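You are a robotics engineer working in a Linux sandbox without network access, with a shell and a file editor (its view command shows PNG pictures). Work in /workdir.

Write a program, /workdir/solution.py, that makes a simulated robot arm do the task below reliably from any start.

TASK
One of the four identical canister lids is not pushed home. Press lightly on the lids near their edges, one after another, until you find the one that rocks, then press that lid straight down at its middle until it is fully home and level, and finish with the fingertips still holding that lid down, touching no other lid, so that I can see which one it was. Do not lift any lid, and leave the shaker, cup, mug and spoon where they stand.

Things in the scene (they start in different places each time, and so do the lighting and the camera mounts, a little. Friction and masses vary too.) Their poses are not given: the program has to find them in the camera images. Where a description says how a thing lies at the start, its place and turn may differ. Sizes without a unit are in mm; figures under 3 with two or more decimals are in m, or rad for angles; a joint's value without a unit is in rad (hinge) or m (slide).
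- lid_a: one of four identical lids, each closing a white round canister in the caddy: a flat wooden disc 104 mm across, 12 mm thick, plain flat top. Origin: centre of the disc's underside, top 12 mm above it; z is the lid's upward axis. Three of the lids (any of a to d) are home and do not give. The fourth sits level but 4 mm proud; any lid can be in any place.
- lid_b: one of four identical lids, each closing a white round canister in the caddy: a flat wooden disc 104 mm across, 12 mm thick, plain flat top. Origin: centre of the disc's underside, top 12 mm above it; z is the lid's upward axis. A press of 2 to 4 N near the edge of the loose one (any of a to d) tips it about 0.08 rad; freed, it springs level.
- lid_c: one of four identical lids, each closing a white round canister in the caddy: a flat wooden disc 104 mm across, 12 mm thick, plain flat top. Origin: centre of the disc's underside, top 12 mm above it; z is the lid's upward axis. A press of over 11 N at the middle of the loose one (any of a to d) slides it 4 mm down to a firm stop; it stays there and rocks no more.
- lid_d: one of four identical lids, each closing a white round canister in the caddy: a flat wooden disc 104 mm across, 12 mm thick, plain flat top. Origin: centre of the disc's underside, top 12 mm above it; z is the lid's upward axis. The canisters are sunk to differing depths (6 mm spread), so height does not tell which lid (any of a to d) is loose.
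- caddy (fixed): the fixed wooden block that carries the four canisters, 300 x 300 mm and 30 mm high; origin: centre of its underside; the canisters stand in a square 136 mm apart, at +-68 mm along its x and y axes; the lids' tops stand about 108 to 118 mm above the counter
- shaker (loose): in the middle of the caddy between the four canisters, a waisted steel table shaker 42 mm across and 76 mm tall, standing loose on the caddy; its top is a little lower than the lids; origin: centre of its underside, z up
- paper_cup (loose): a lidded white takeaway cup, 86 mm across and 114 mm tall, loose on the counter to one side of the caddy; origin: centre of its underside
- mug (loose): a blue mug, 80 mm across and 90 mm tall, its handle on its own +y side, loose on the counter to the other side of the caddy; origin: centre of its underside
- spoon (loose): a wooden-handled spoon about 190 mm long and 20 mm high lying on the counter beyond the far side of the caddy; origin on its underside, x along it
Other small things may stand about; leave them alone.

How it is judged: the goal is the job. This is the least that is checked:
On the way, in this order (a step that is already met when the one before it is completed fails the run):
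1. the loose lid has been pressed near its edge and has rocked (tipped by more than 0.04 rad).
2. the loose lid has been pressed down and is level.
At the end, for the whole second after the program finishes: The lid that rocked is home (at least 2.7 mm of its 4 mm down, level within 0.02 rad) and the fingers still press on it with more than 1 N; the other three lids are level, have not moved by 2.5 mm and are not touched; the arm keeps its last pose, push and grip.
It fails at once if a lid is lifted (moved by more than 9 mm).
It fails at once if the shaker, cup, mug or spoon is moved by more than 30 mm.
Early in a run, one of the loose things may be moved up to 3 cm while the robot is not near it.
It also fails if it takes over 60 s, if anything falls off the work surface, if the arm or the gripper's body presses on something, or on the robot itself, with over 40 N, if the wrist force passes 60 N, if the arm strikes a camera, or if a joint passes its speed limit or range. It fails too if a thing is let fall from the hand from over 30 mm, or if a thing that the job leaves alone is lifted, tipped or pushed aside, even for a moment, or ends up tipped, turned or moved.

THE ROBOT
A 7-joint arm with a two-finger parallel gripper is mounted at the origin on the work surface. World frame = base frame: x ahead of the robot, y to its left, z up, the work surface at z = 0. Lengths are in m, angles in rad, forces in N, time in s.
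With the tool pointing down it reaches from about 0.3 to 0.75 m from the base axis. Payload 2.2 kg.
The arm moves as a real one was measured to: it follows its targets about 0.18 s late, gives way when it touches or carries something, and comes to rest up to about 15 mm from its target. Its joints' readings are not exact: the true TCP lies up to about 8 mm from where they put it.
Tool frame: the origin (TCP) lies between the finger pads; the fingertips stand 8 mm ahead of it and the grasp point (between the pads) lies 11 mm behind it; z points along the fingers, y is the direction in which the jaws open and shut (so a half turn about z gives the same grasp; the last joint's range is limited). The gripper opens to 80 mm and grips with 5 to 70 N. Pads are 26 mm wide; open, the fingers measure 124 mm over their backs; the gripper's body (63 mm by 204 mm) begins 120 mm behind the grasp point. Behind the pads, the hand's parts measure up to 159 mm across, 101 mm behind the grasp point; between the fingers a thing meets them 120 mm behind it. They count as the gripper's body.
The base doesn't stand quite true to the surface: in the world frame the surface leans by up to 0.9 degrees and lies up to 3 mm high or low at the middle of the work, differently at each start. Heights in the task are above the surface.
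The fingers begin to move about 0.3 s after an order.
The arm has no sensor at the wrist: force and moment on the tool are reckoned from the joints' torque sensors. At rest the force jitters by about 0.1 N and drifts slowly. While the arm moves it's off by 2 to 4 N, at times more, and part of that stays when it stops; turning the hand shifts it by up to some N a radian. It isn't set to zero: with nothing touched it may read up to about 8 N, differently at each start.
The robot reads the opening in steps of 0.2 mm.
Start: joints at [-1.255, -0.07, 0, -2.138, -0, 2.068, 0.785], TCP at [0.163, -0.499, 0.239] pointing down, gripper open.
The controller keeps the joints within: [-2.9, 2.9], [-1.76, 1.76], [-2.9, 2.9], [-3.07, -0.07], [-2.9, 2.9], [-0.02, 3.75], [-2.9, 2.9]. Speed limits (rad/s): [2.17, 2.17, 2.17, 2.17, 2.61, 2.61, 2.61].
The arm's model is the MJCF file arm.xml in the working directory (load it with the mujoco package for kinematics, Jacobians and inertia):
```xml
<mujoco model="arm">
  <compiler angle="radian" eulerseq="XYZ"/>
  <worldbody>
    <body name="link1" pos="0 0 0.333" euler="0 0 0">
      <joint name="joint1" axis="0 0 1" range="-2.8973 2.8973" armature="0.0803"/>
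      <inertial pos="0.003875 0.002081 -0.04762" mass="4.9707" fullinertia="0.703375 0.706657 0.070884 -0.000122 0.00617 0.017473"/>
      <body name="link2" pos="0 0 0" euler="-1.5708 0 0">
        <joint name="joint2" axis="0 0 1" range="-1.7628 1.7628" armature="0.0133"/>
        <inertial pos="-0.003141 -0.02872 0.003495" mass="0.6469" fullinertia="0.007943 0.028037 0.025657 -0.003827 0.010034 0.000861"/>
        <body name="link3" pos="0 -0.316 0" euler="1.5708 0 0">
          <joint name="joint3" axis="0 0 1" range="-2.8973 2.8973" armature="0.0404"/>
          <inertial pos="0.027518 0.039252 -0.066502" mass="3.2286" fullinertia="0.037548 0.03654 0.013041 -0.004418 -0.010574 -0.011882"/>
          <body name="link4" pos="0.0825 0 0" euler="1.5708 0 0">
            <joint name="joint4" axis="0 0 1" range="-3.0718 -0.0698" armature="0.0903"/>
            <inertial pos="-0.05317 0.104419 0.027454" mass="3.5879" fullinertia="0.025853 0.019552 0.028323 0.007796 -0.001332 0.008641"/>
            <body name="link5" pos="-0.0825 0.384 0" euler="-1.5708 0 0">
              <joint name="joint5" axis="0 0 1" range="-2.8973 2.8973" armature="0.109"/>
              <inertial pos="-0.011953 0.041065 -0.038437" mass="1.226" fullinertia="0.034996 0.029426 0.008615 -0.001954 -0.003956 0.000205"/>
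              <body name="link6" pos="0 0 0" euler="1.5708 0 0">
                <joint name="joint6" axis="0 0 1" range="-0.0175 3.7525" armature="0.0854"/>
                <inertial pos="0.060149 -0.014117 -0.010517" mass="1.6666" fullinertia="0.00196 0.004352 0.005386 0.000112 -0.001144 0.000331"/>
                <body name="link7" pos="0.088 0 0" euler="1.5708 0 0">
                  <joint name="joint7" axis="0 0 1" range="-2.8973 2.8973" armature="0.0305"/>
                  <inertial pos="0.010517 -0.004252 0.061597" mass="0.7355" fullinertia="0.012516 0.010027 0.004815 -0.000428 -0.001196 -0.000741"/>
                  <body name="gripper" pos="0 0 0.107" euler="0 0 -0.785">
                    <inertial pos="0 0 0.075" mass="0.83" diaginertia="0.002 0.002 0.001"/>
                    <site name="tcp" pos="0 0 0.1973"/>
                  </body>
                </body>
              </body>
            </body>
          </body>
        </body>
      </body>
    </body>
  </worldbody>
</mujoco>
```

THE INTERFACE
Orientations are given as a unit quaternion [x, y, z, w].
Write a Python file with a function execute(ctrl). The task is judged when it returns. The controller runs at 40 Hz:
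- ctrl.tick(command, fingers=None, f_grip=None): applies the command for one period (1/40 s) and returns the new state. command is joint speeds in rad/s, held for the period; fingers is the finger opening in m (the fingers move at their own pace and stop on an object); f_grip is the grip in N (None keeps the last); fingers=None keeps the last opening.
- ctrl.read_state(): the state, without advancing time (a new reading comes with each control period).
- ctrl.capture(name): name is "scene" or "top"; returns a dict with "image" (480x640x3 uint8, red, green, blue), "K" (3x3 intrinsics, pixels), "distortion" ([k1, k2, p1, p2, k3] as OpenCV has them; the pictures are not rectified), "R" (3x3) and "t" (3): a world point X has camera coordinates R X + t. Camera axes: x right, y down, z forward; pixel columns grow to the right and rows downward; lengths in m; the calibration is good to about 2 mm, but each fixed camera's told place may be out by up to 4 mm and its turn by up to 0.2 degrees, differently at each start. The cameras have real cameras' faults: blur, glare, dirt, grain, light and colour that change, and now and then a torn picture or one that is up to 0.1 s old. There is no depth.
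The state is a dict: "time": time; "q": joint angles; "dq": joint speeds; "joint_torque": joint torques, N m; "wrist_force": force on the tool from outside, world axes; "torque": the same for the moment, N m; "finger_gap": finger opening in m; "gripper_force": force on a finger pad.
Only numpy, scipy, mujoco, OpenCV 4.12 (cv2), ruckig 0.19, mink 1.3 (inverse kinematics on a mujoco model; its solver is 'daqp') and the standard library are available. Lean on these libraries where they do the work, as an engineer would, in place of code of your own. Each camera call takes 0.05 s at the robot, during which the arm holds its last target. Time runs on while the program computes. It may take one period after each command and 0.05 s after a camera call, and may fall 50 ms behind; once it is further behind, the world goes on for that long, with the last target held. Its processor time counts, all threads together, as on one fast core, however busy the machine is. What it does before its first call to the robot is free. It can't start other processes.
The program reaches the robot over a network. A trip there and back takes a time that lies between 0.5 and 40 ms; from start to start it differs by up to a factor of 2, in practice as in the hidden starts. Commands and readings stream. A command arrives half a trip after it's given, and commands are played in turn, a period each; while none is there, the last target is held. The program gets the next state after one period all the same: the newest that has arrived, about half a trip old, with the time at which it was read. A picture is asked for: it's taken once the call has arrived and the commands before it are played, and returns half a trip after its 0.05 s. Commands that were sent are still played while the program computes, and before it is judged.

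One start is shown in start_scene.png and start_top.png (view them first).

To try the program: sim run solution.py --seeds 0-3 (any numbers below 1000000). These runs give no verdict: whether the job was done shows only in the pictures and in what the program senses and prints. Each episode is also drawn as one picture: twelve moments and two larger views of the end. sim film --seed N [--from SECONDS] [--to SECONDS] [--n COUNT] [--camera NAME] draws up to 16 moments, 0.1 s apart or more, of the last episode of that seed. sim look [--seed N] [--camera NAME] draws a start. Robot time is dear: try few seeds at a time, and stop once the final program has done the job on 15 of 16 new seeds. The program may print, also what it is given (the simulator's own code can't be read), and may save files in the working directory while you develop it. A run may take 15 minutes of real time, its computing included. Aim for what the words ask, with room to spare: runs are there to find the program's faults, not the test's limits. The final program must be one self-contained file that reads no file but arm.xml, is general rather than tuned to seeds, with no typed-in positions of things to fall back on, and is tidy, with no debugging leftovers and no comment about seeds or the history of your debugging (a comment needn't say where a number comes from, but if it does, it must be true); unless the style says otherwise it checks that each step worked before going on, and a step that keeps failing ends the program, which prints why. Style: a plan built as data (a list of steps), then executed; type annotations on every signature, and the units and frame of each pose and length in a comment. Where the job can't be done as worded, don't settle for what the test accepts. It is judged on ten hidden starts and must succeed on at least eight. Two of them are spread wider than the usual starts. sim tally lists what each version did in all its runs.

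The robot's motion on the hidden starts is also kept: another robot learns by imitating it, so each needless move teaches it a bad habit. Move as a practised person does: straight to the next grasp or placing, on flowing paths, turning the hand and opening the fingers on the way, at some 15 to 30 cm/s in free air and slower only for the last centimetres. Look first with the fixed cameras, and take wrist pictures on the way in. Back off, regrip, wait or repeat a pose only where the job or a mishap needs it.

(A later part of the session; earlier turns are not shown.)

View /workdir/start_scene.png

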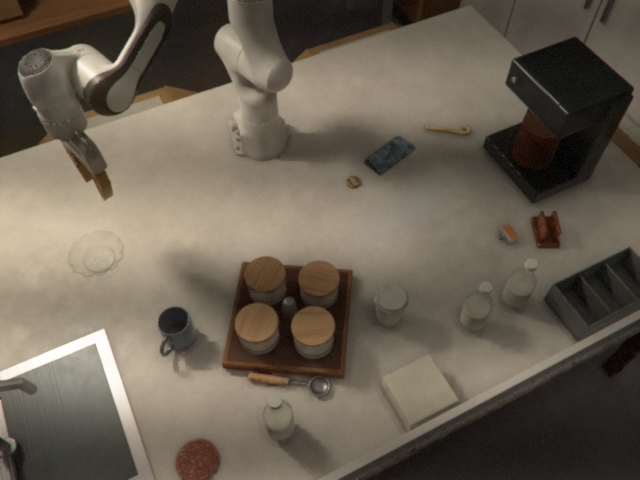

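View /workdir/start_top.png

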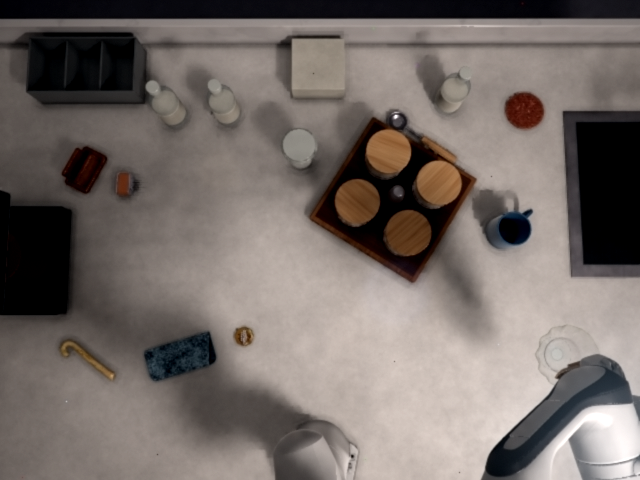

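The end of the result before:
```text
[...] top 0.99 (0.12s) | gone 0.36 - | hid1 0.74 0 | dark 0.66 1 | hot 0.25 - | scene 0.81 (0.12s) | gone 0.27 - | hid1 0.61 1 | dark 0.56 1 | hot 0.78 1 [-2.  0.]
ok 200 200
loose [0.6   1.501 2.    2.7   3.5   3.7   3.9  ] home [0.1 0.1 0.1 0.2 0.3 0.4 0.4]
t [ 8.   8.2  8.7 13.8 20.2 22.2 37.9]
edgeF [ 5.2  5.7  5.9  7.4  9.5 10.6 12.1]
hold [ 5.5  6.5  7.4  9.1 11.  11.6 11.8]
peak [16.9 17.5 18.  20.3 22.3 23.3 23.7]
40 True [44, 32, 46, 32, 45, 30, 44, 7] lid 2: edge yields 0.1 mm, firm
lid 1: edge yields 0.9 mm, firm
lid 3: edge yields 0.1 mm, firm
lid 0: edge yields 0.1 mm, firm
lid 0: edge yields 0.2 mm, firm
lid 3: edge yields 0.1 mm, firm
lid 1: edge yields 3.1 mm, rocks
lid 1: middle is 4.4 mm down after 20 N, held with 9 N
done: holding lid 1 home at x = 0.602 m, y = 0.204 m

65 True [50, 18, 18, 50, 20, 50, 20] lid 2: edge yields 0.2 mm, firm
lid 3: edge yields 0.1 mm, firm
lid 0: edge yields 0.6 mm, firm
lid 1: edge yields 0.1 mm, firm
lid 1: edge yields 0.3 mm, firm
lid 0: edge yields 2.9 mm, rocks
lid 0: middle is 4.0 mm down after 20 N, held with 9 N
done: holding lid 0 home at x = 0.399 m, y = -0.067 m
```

```bash
cd /workdir; sed -n 1,82p solution.py; echo ...; sed -n 160,330p solution.py; awk 'length>115' solution.py
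```

```bash
cd /workdir; sim run solution.py --seeds 100-107
```

```text
"""Find the canister lid that rocks, press it home and keep holding it down.

The fixed cameras locate the four lids. The shut fingertips then sink onto the edge of one lid
after another at a slow, steady speed. A home lid stops the compliant arm dead; the loose one
first yields for some millimetres at a reduced speed. That shows in the joint readings far more
clearly than in the force reading, which only serves to limit the press.

Units are m, rad, N and s. Points are in the world (base) frame unless stated otherwise.
"""
from __future__ import annotations

import itertools
from dataclasses import dataclass
from typing import Any, Literal

import cv2
import mink
import mujoco
import numpy as np
import ruckig
from scipy.optimize import least_squares

cv2.setNumThreads(1)

Array = np.ndarray
Shot = dict[str, Any]  # what ctrl.capture returns

# Scene
LID_RADIUS = 0.052  # m
LID_TOP = 0.113  # m, world z of a lid's top, nominal
LID_OFFSETS = 0.068 * np.array([[1, 1], [-1, 1], [-1, -1], [1, -1]])  # m, caddy frame xy

# Vision
SEARCH_X = (0.20, 0.90)  # m, world x range searched for lids
SEARCH_Y = (-0.55, 0.55)  # m, world y range searched for lids
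CELL = 0.004  # m, grid pitch of that search
CAMERA_WEIGHTS = {"top": 0.65, "scene": 0.35}  # the oblique view suffers more from height error
MIN_RIM_SHARE = 0.55  # share of the rim points that must lie on the fitted circles
MAX_DISAGREEMENT = 0.030  # m, between the two cameras' places for a lid

# Arm
PERIOD = 1 / 40  # s
# The arm's impedance and friction, fitted to recorded motion; per joint, or per tool axis
# (three of position, three of rotation) at the TCP.
JOINT_STIFFNESS = np.array([58.0, 55.0, 55.0, 22.0, 55.0, 63.0, 17.0])  # N m/rad
JOINT_DAMPING = np.array([8.9, 9.2, 7.1, 6.3, 5.3, 6.6, 2.2])  # N m s/rad
JOINT_FRICTION = np.array([0.9, 1.25, 0.75, 1.2, 1.8, 1.0, 0.6])  # N m
TOOL_STIFFNESS = np.repeat([350.0, 13.0], 3)  # N/m, N m/rad
TOOL_DAMPING = np.repeat([28.0, 1.9], 3)  # N s/m, N m s/rad
MAX_JOINT_SPEED = 1.5  # rad/s
TIP_AHEAD = 0.008  # m, tool z of the fingertips
GRIP = 20.0  # N
TRAVEL_LIMITS = (0.27, 0.7, 3.0)  # m/s, m/s^2, m/s^3, horizontal
LIFT_LIMITS = (0.15, 0.5, 3.0)  # m/s, m/s^2, m/s^3, vertical

# Pressing
EDGE_RADIUS = 0.038  # m, from a lid's middle to where its edge is pressed
EDGE_RETREAT = 0.007  # m, towards the middle after the fingertips have missed the lid
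FIRST_CLEARANCE = 0.023  # m, above the nominal lid top, where the first slow descent begins
NEXT_CLEARANCE = 0.019  # m, above the mean top of the lids felt so far
MIDDLE_CLEARANCE = 0.008  # m, above the top of the lid that has just been felt
HOP = 0.008  # m, rise of a hop above the start of the slow descent
MAX_DEPTH = 0.018  # m, below the expected lid top, where a descent counts as a miss
MAX_LEAD = 0.025  # m, of the path below the fingertips, where a descent ends whatever the force
TOUCH_SPEED = 0.013  # m/s
STALL_SPEED = 0.2 * TOUCH_SPEED  # m/s; pressed on a rigid lid, the arm still creeps a little
YIELD_RANGE = 0.0065  # m, above the stop; the loose lid's whole yield lies within it
MIN_YIELD = 0.0012  # m, at the edge, that marks the loose lid
MIN_SLIDE = 0.0032  # m, at the middle, that marks it as home
TOUCH_FORCE = 4.5  # N, of a light press
SEAT_FORCES = (20.0, 28.0)  # N, first and second try
HOLD_FORCE = 9.0  # N
PUSH_RATE = 22.0  # N/s
MAX_PUSH = 40.0  # N
TRIES = 3


class Failure(Exception):
    """A step that cannot be completed; the message says why."""


# ---------------------------------------------------------------------------------- vision
...
    if not seen:
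        raise Failure("the cameras do not show four lids, or disagree about where they are")
    return next(iter(seen.values()))


# ---------------------------------------------------------------------------------- motion

def profile(distance: float, limits: tuple[float, float, float], start_speed: float = 0.0,
            end_speed: float = 0.0) -> Array:
    """Jerk-limited move over a distance (m), as the speed (m/s) in each period."""
    request, path = ruckig.InputParameter(1), ruckig.Trajectory(1)
    request.current_velocity = [start_speed]
    request.target_position, request.target_velocity = [distance], [end_speed]
    request.max_velocity, request.max_acceleration, request.max_jerk = ([limit] for limit in limits)
    ruckig.Ruckig(1).calculate(request, path)
    times = np.linspace(0, path.duration, int(np.ceil(path.duration / PERIOD)) + 1)
    return np.diff([path.at_time(time)[0][0] for time in times]) / PERIOD


@dataclass(frozen=True)
class Touch:
    """What a light press has found."""

    top: float  # m, world z at which the fingertips met the lid
    yielded: float  # m, that they then sank at reduced speed before stopping
    zero: float  # N, world z force reading just before contact


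def measure_yield(times: Array, heights: Array) -> float:
    """Distance (m) sunk between last having full speed and stalling, from times (s) and world z (m)."""
    sunk = -np.gradient(heights)
    speeds = sunk / np.maximum(np.gradient(times), PERIOD / 2)
    full = min(speeds[heights < heights[-1] + YIELD_RANGE].max(), TOUCH_SPEED)
    slowed = np.flatnonzero(speeds >= 0.8 * full)[-1] + 1
    return float(sunk[slowed:][speeds[slowed:] > STALL_SPEED].sum())


class Arm:
    """Steers the fingertips, shut and pointing down, and records what they do."""

    def __init__(self, ctrl: Any, model: mujoco.MjModel) -> None:
        self.ctrl = ctrl
        state = ctrl.read_state()
        self.target = np.array(state["q"])  # rad, the controller's joint targets
        self.speeds = np.zeros(7)  # rad/s, of the path
        self.friction = np.zeros(7)  # N m, joint friction being made up for
        self.path = mink.Configuration(model, state["q"])
        self.sensed = mink.Configuration(model, state["q"])
        self.pose_task = mink.FrameTask("tcp", "site", position_cost=1.0, orientation_cost=0.5)
        self.elbow_task = mink.PostureTask(model, cost=0.01 * np.eye(7)[2], gain=0.1)
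        self.elbow_task.set_target(state["q"])
        self.limits = [mink.ConfigurationLimit(model)]
        self.times: list[float] = []  # s
        self.heights: list[float] = []  # m, world z of the fingertips
        self.forces: list[float] = []  # N, world z, with the reading's unknown offset
        self.sense(state)
        self.point = self.tip.copy()  # m, world: where the path is now
        self.velocity = np.zeros(3)  # m/s, world, of the path
        self.push = 0.0  # N, straight down, asked for on top of following the path
        tool = self.path.get_transform_frame_to_world("tcp", "site")
        self.yaw = tool.rotation().compute_yaw_radians()  # rad, of tool x about world z

    def sense(self, state: dict[str, Any]) -> None:
        """Take in a new reading."""
        self.sensed.update(state["q"])
        tool = self.sensed.get_transform_frame_to_world("tcp", "site")
        self.tip = tool.apply(np.array([0, 0, TIP_AHEAD]))  # m, world
        self.gap = state["finger_gap"]  # m
        self.times.append(state["time"])
        self.heights.append(self.tip[2])
        self.forces.append(state["wrist_force"][2])

    def step(self, velocity: Array) -> None:
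        """Advance the path one period at a velocity (m/s, world).

        The joint targets lead the path by just enough to overcome inertia, damping and friction. There is
        no position feedback, so that the arm's response to a lid stays plain to read.
        """
        self.point, self.velocity = self.point + velocity * PERIOD, velocity
        down = mink.SO3.from_rpy_radians(np.pi, 0.0, self.yaw)
        self.pose_task.set_target(mink.SE3.from_rotation_and_translation(down, self.point + [0, 0, TIP_AHEAD]))
        speeds = mink.solve_ik(self.path, [self.pose_task, self.elbow_task], PERIOD, "daqp", 1e-6,
                               limits=self.limits)
        self.path.integrate_inplace(speeds, PERIOD)

        jacobian = self.path.get_frame_jacobian("tcp", "site")
        stiffness = np.diag(JOINT_STIFFNESS) + jacobian.T * TOOL_STIFFNESS @ jacobian
        damping = np.diag(JOINT_DAMPING) + jacobian.T * TOOL_DAMPING @ jacobian
        self.friction += 0.35 * (JOINT_FRICTION * np.tanh(speeds / 0.004) - self.friction)
        inertial = np.zeros(7)  # N m
        mujoco.mj_forward(self.path.model, self.path.data)
        mujoco.mj_mulM(self.path.model, self.path.data, inertial, (speeds - self.speeds) / PERIOD)
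        self.speeds = speeds
        pushing = jacobian[2] * self.push  # N m; tool z points down
        wanted = self.path.q + np.linalg.solve(stiffness, inertial + damping @ speeds + self.friction + pushing)
        command = (wanted - self.target) / PERIOD
        command /= max(1.0, np.abs(command).max() / MAX_JOINT_SPEED)
        self.target += command * PERIOD
        self.sense(self.ctrl.tick(command, fingers=0.0, f_grip=GRIP))

    def swing_to(self, goal: Array, yaw: float) -> None:
        """Rise, cross and come down in one arc, passing goal (m, world) at TOUCH_SPEED.

        On the way the hand turns to yaw (rad, of tool x about world z).
        """
        apex = max(self.point[2], goal[2] + HOP)  # m, world z
        offset = goal[:2] - self.point[:2]  # m, world xy
        distance = max(float(np.linalg.norm(offset)), 1e-6)
        rise = profile(apex - self.point[2], LIFT_LIMITS, start_speed=self.velocity[2])
        cross = profile(distance, TRAVEL_LIMITS)
        fall = profile(goal[2] - apex, LIFT_LIMITS, end_speed=-TOUCH_SPEED)
        cross_start = int(0.6 * len(rise))  # by then the fingertips are off the lid
        end = max(cross_start + len(cross) + 4, len(rise) + len(fall))
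        velocities = np.zeros((end, 3))
        velocities[:len(rise), 2] = rise
        velocities[cross_start:cross_start + len(cross), :2] = np.outer(cross, offset / distance)
        velocities[end - len(fall):, 2] = fall
        turn = yaw - self.yaw
        self.push = 0.0
        for velocity in velocities:
            self.yaw += turn * np.linalg.norm(velocity[:2]) * PERIOD / distance
            self.step(velocity)

    def touch(self, lowest: float) -> Touch | None:
        """Sink at TOUCH_SPEED into a light press; None if nothing is met above lowest (m, world z)."""
        if self.gap > 0.003:
            raise Failure("the fingers have not shut")
        first = len(self.times) - 8
        while self.tip[2] > lowest:
            self.step(np.array([0.0, 0.0, -TOUCH_SPEED]))
            heights, forces = np.array(self.heights[first:]), np.array(self.forces[first:])
            # The force reading wanders as the arm moves, so its zero is taken just above the lid.
            clear = max(8, np.count_nonzero(heights > heights[-1] + 0.005))
            zero = float(forces[clear - 8:clear].mean())
            stalled = heights[-7] - heights[-1] < STALL_SPEED * 6 * PERIOD
            if (stalled and forces[-1] - zero > TOUCH_FORCE) or self.tip[2] - self.point[2] > MAX_LEAD:
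                yielded = measure_yield(np.array(self.times[first:]), heights)
                return Touch(heights[-1] + yielded, yielded, zero)
        return None

    def press(self, force: float, zero: float) -> None:
        """Raise or ease the downward push until it is force (N) above the reading's zero (N)."""
        sign = np.sign(force - self.load(zero))
        while sign * (force - self.load(zero)) > PUSH_RATE * 0.1:  # the rest is already under way
            self.push += sign * PUSH_RATE * PERIOD
            if abs(self.push) > MAX_PUSH:
                raise Failure(f"the press on the lid does not come to {force:.0f} N")
            self.step(0.5 * self.velocity)
        for _ in range(6):
            self.step(np.zeros(3))

    def load(self, zero: float) -> float:
        """The present force on the fingertips (N, world z) above the reading's zero (N)."""
        return float(np.mean(self.forces[-2:])) - zero


# ------------------------------------------------------------------------------------ plan

@dataclass(frozen=True)
class Step:
    """Either "rock" (press a lid's edge lightly) or "seat" (press its middle, if it has rocked)."""

    action: Literal["rock", "seat"]
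    lid: int
    middle: Array  # m, world xy of the lid's middle
    outward: Array  # unit vector, world xy, from the middle to the edge that is pressed
    yaw: float  # rad, of tool x about world z


def make_plan(lids: Array, start: Array) -> list[Step]:
    """The shortest tour of the lids (m, world xy) from start (m, world xy), with one in reserve.
```

```text
seed 100: ran (10.62 s, 0.07 s of it while the program computed)
  peaks (forces smoothed over 0.04 s; joint_speed as a share of its limit): {'wrist_N': 19.94, 'joint_speed': 0.28}
  printed:
    lid 2: edge yields 3.2 mm, rocks
    lid 2: middle is 4.9 mm down after 20 N, held with 9 N
    done: holding lid 2 home at x = 0.503 m, y = -0.091 m
seed 101: ran (17.57 s, 0.22 s of it while the program computed)
  peaks (forces smoothed over 0.04 s; joint_speed as a share of its limit): {'wrist_N': 17.3, 'joint_speed': 0.36}
  printed:
    lid 2: edge yields 0.4 mm, firm
    lid 1: edge yields 0.2 mm, firm
    lid 3: edge yields 3.5 mm, rocks
    lid 3: middle is 4.5 mm down after 20 N, held with 10 N
    done: holding lid 3 home at x = 0.682 m, y = -0.028 m
seed 102: ran (10.57 s, 0.22 s of it while the program computed)
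  peaks (forces smoothed over 0.04 s; joint_speed as a share of its limit): {'wrist_N': 17.68, 'joint_speed': 0.28}
  printed:
    lid 2: edge yields 3.5 mm, rocks
    lid 2: middle is 4.7 mm down after 20 N, held with 9 N
    done: holding lid 2 home at x = 0.512 m, y = -0.086 m
seed 103: ran (20.58 s, 0.13 s of it while the program computed)
  peaks (forces smoothed over 0.04 s; joint_speed as a share of its limit): {'wrist_N': 18.97, 'joint_speed': 0.32}
  printed:
    lid 1: edge yields 0.2 mm, firm
    lid 2: edge yields 0.4 mm, firm
    lid 0: edge yields 0.2 mm, firm
    lid 3: edge yields 3.9 mm, rocks
    lid 3: middle is 4.6 mm down after 20 N, held with 9 N
    done: holding lid 3 home at x = 0.628 m, y = -0.208 m
seed 104: ran (14.25 s, 0.1 s of it while the program computed)
  peaks (forces smoothed over 0.04 s; joint_speed as a share of its limit): {'wrist_N': 19.14, 'joint_speed': 0.33}
  printed:
    lid 2: edge yields 0.4 mm, firm
    lid 1: edge yields 3.1 mm, rocks
    lid 1: middle is 4.9 mm down after 20 N, held with 9 N
    done: holding lid 1 home at x = 0.480 m, y = 0.207 m
seed 105: ran (14.48 s, 0.11 s of it while the program computed)
  peaks (forces smoothed over 0.04 s; joint_speed as a share of its limit): {'wrist_N': 20.4, 'joint_speed': 0.36}
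  printed:
    lid 2: edge yields 0.3 mm, firm
    lid 1: edge yields 2.8 mm, rocks
    lid 1: middle is 4.9 mm down after 20 N, held with 10 N
    done: holding lid 1 home at x = 0.483 m, y = 0.293 m
seed 106: ran (17.5 s)
  peaks (forces smoothed over 0.04 s; joint_speed as a share of its limit): {'wrist_N': 20.27, 'joint_speed': 0.4}
  printed:
    lid 2: edge yields 0.3 mm, firm
    lid 1: edge yields 0.3 mm, firm
    lid 0: edge yields 3.2 mm, rocks
    lid 0: middle is 4.8 mm down after 20 N, held with 9 N
    done: holding lid 0 home at x = 0.584 m, y = 0.204 m
seed 107: ran (17.11 s, 0.11 s of it while the program computed)
  peaks (forces smoothed over 0.04 s; joint_speed as a share of its limit): {'wrist_N': 17.38, 'joint_speed': 0.32}
  printed:
    lid 1: edge yields 0.3 mm, firm
    lid 2: edge yields 0.2 mm, firm
    lid 0: edge yields 3.3 mm, rocks
    lid 0: middle is 4.8 mm down after 20 N, held with 9 N
    done: holding lid 0 home at x = 0.575 m, y = 0.194 m
seed 100 drawn, picture: /workdir/pics/film_23_100.png
seed 101 drawn, picture: /workdir/pics/film_23_101.png
seed 102 drawn, picture: /workdir/pics/film_23_102.png
seed 103 drawn, picture: /workdir/pics/film_23_103.png
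seed 104 drawn, picture: /workdir/pics/film_23_104.png
seed 105 drawn, picture: /workdir/pics/film_23_105.png
seed 106 drawn, picture: /workdir/pics/film_23_106.png
seed 107 drawn, picture: /workdir/pics/film_23_107.png
8 run
```

```bash
cd /workdir; sim run solution.py --seeds 108-115 | grep -v drawn; sim tally; python3 - <<'E'
import cv2,glob,numpy as np
ims=[]
for s in range(100,116):
    f=sorted(glob.glob('pics/film_*_%d.png'%s))[-1]; im=cv2.imread(f)[675:,600:]
    c=cv2.resize(im[110:360,170:470],None,fx=1.55,fy=1.55,interpolation=cv2.INTER_CUBIC); cv2.putText(c,str(s),(5,20),0,.7,(0,255,255),2); ims.append(c)
cv2.imwrite('dev/m.png',np.vstack([np.hstack(ims[i:i+4]) for i in range(0,16,4)]))
E
```

View /workdir/dev/m.png

```text
seed 108: ran (19.94 s, 0.09 s of it while the program computed)
  peaks (forces smoothed over 0.04 s; joint_speed as a share of its limit): {'wrist_N': 20.5, 'joint_speed': 0.4}
  printed:
    lid 2: edge yields 0.4 mm, firm
    lid 1: edge yields 0.4 mm, firm
    lid 0: edge yields 0.3 mm, firm
    lid 3: edge yields 3.7 mm, rocks
    lid 3: middle is 4.7 mm down after 20 N, held with 9 N
    done: holding lid 3 home at x = 0.596 m, y = -0.127 m
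seed 109: ran (13.31 s, 0.11 s of it while the program computed)
  peaks (forces smoothed over 0.04 s; joint_speed as a share of its limit): {'wrist_N': 17.56, 'joint_speed': 0.29}
  printed:
    lid 2: edge yields 0.4 mm, firm
    lid 1: edge yields 3.1 mm, rocks
    lid 1: middle is 4.7 mm down after 20 N, held with 9 N
    done: holding lid 1 home at x = 0.558 m, y = 0.101 m
seed 110: ran (13.95 s, 0.1 s of it while the program computed)
  peaks (forces smoothed over 0.04 s; joint_speed as a share of its limit): {'wrist_N': 19.9, 'joint_speed': 0.33}
  printed:
    lid 1: edge yields 0.2 mm, firm
    lid 2: edge yields 3.5 mm, rocks
    lid 2: middle is 4.7 mm down after 20 N, held with 9 N
    done: holding lid 2 home at x = 0.506 m, y = -0.057 m
seed 111: ran (20.82 s, 0.12 s of it while the program computed)
  peaks (forces smoothed over 0.04 s; joint_speed as a share of its limit): {'wrist_N': 17.04, 'joint_speed': 0.32}
  printed:
    lid 1: edge yields 0.2 mm, firm
    lid 2: edge yields 0.3 mm, firm
    lid 0: edge yields 0.2 mm, firm
    lid 3: edge yields 3.6 mm, rocks
    lid 3: middle is 4.5 mm down after 20 N, held with 9 N
    done: holding lid 3 home at x = 0.685 m, y = 0.131 m
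seed 112: ran (17.42 s)
  peaks (forces smoothed over 0.04 s; joint_speed as a share of its limit): {'wrist_N': 17.31, 'joint_speed': 0.32}
  printed:
    lid 2: edge yields 0.3 mm, firm
    lid 1: edge yields 0.3 mm, firm
    lid 3: edge yields 3.6 mm, rocks
    lid 3: middle is 4.7 mm down after 20 N, held with 9 N
    done: holding lid 3 home at x = 0.643 m, y = 0.032 m
seed 113: ran (10.27 s)
  peaks (forces smoothed over 0.04 s; joint_speed as a share of its limit): {'wrist_N': 17.36, 'joint_speed': 0.29}
  printed:
    lid 2: edge yields 3.3 mm, rocks
    lid 2: middle is 4.6 mm down after 20 N, held with 10 N
    done: holding lid 2 home at x = 0.493 m, y = -0.067 m
seed 114: ran (16.87 s)
  peaks (forces smoothed over 0.04 s; joint_speed as a share of its limit): {'wrist_N': 19.09, 'joint_speed': 0.39}
  printed:
    lid 2: edge yields 0.3 mm, firm
    lid 1: edge yields 0.3 mm, firm
    lid 0: edge yields 2.7 mm, rocks
    lid 0: middle is 4.6 mm down after 20 N, held with 9 N
    done: holding lid 0 home at x = 0.622 m, y = -0.018 m
seed 115: ran (10.05 s)
  peaks (forces smoothed over 0.04 s; joint_speed as a share of its limit): {'wrist_N': 17.72, 'joint_speed': 0.27}
  printed:
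    lid 2: edge yields 3.4 mm, rocks
    lid 2: middle is 4.8 mm down after 20 N, held with 9 N
    done: holding lid 2 home at x = 0.546 m, y = -0.128 m
8 run
version 1, dev/grab.py: 4 runs, on seeds 0-3; peak wrist force 0 N, highest fall 0 mm, largest shift of a thing to be left alone 0 mm
version 2, dev/exp1.py: 2 runs, on seeds 0-1; peak wrist force 9 N, highest fall 0 mm, largest shift of a thing to be left alone 0 mm
version 3, dev/exp2.py: 4 runs, on seeds 2-5; peak wrist force 30 N, highest fall 0 mm, largest shift of a thing to be left alone 0 mm
version 4, dev/exp3.py: 3 runs, on seeds 6-8; peak wrist force 21 N, highest fall 0 mm, largest shift of a thing to be left alone 0 mm
version 5, dev/exp4.py: 2 runs, on seeds 4-5; peak wrist force 20 N, highest fall 0 mm, largest shift of a thing to be left alone 0 mm
version 6, solution.py as it stands: 16 runs, on seeds 100-115; peak wrist force 20 N, highest fall 0 mm, largest shift of a thing to be left alone 0 mm
```

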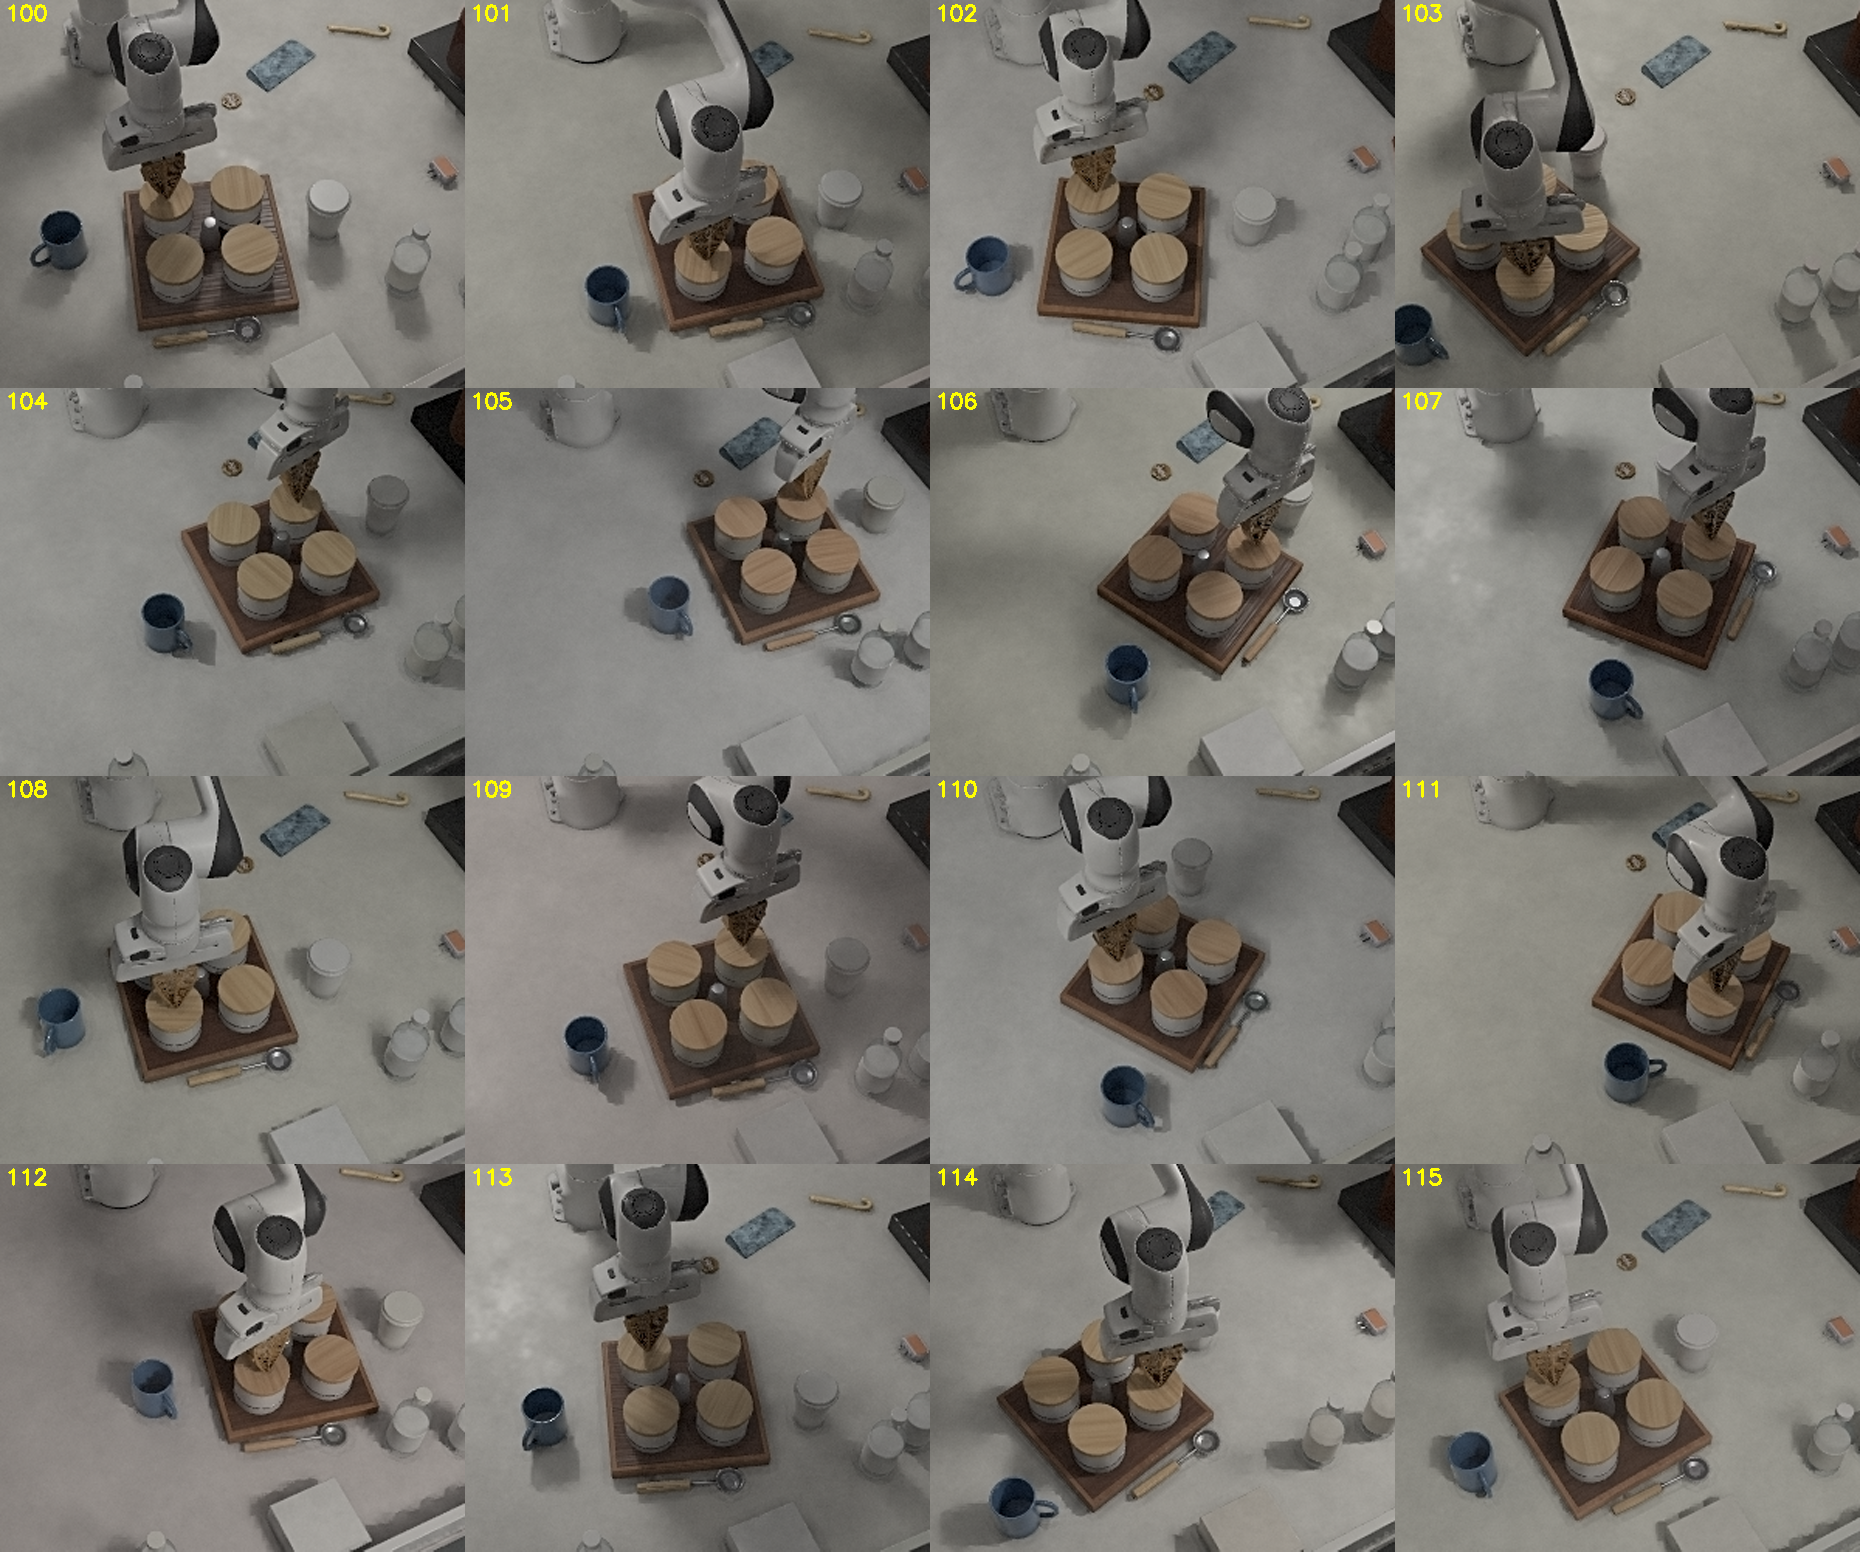

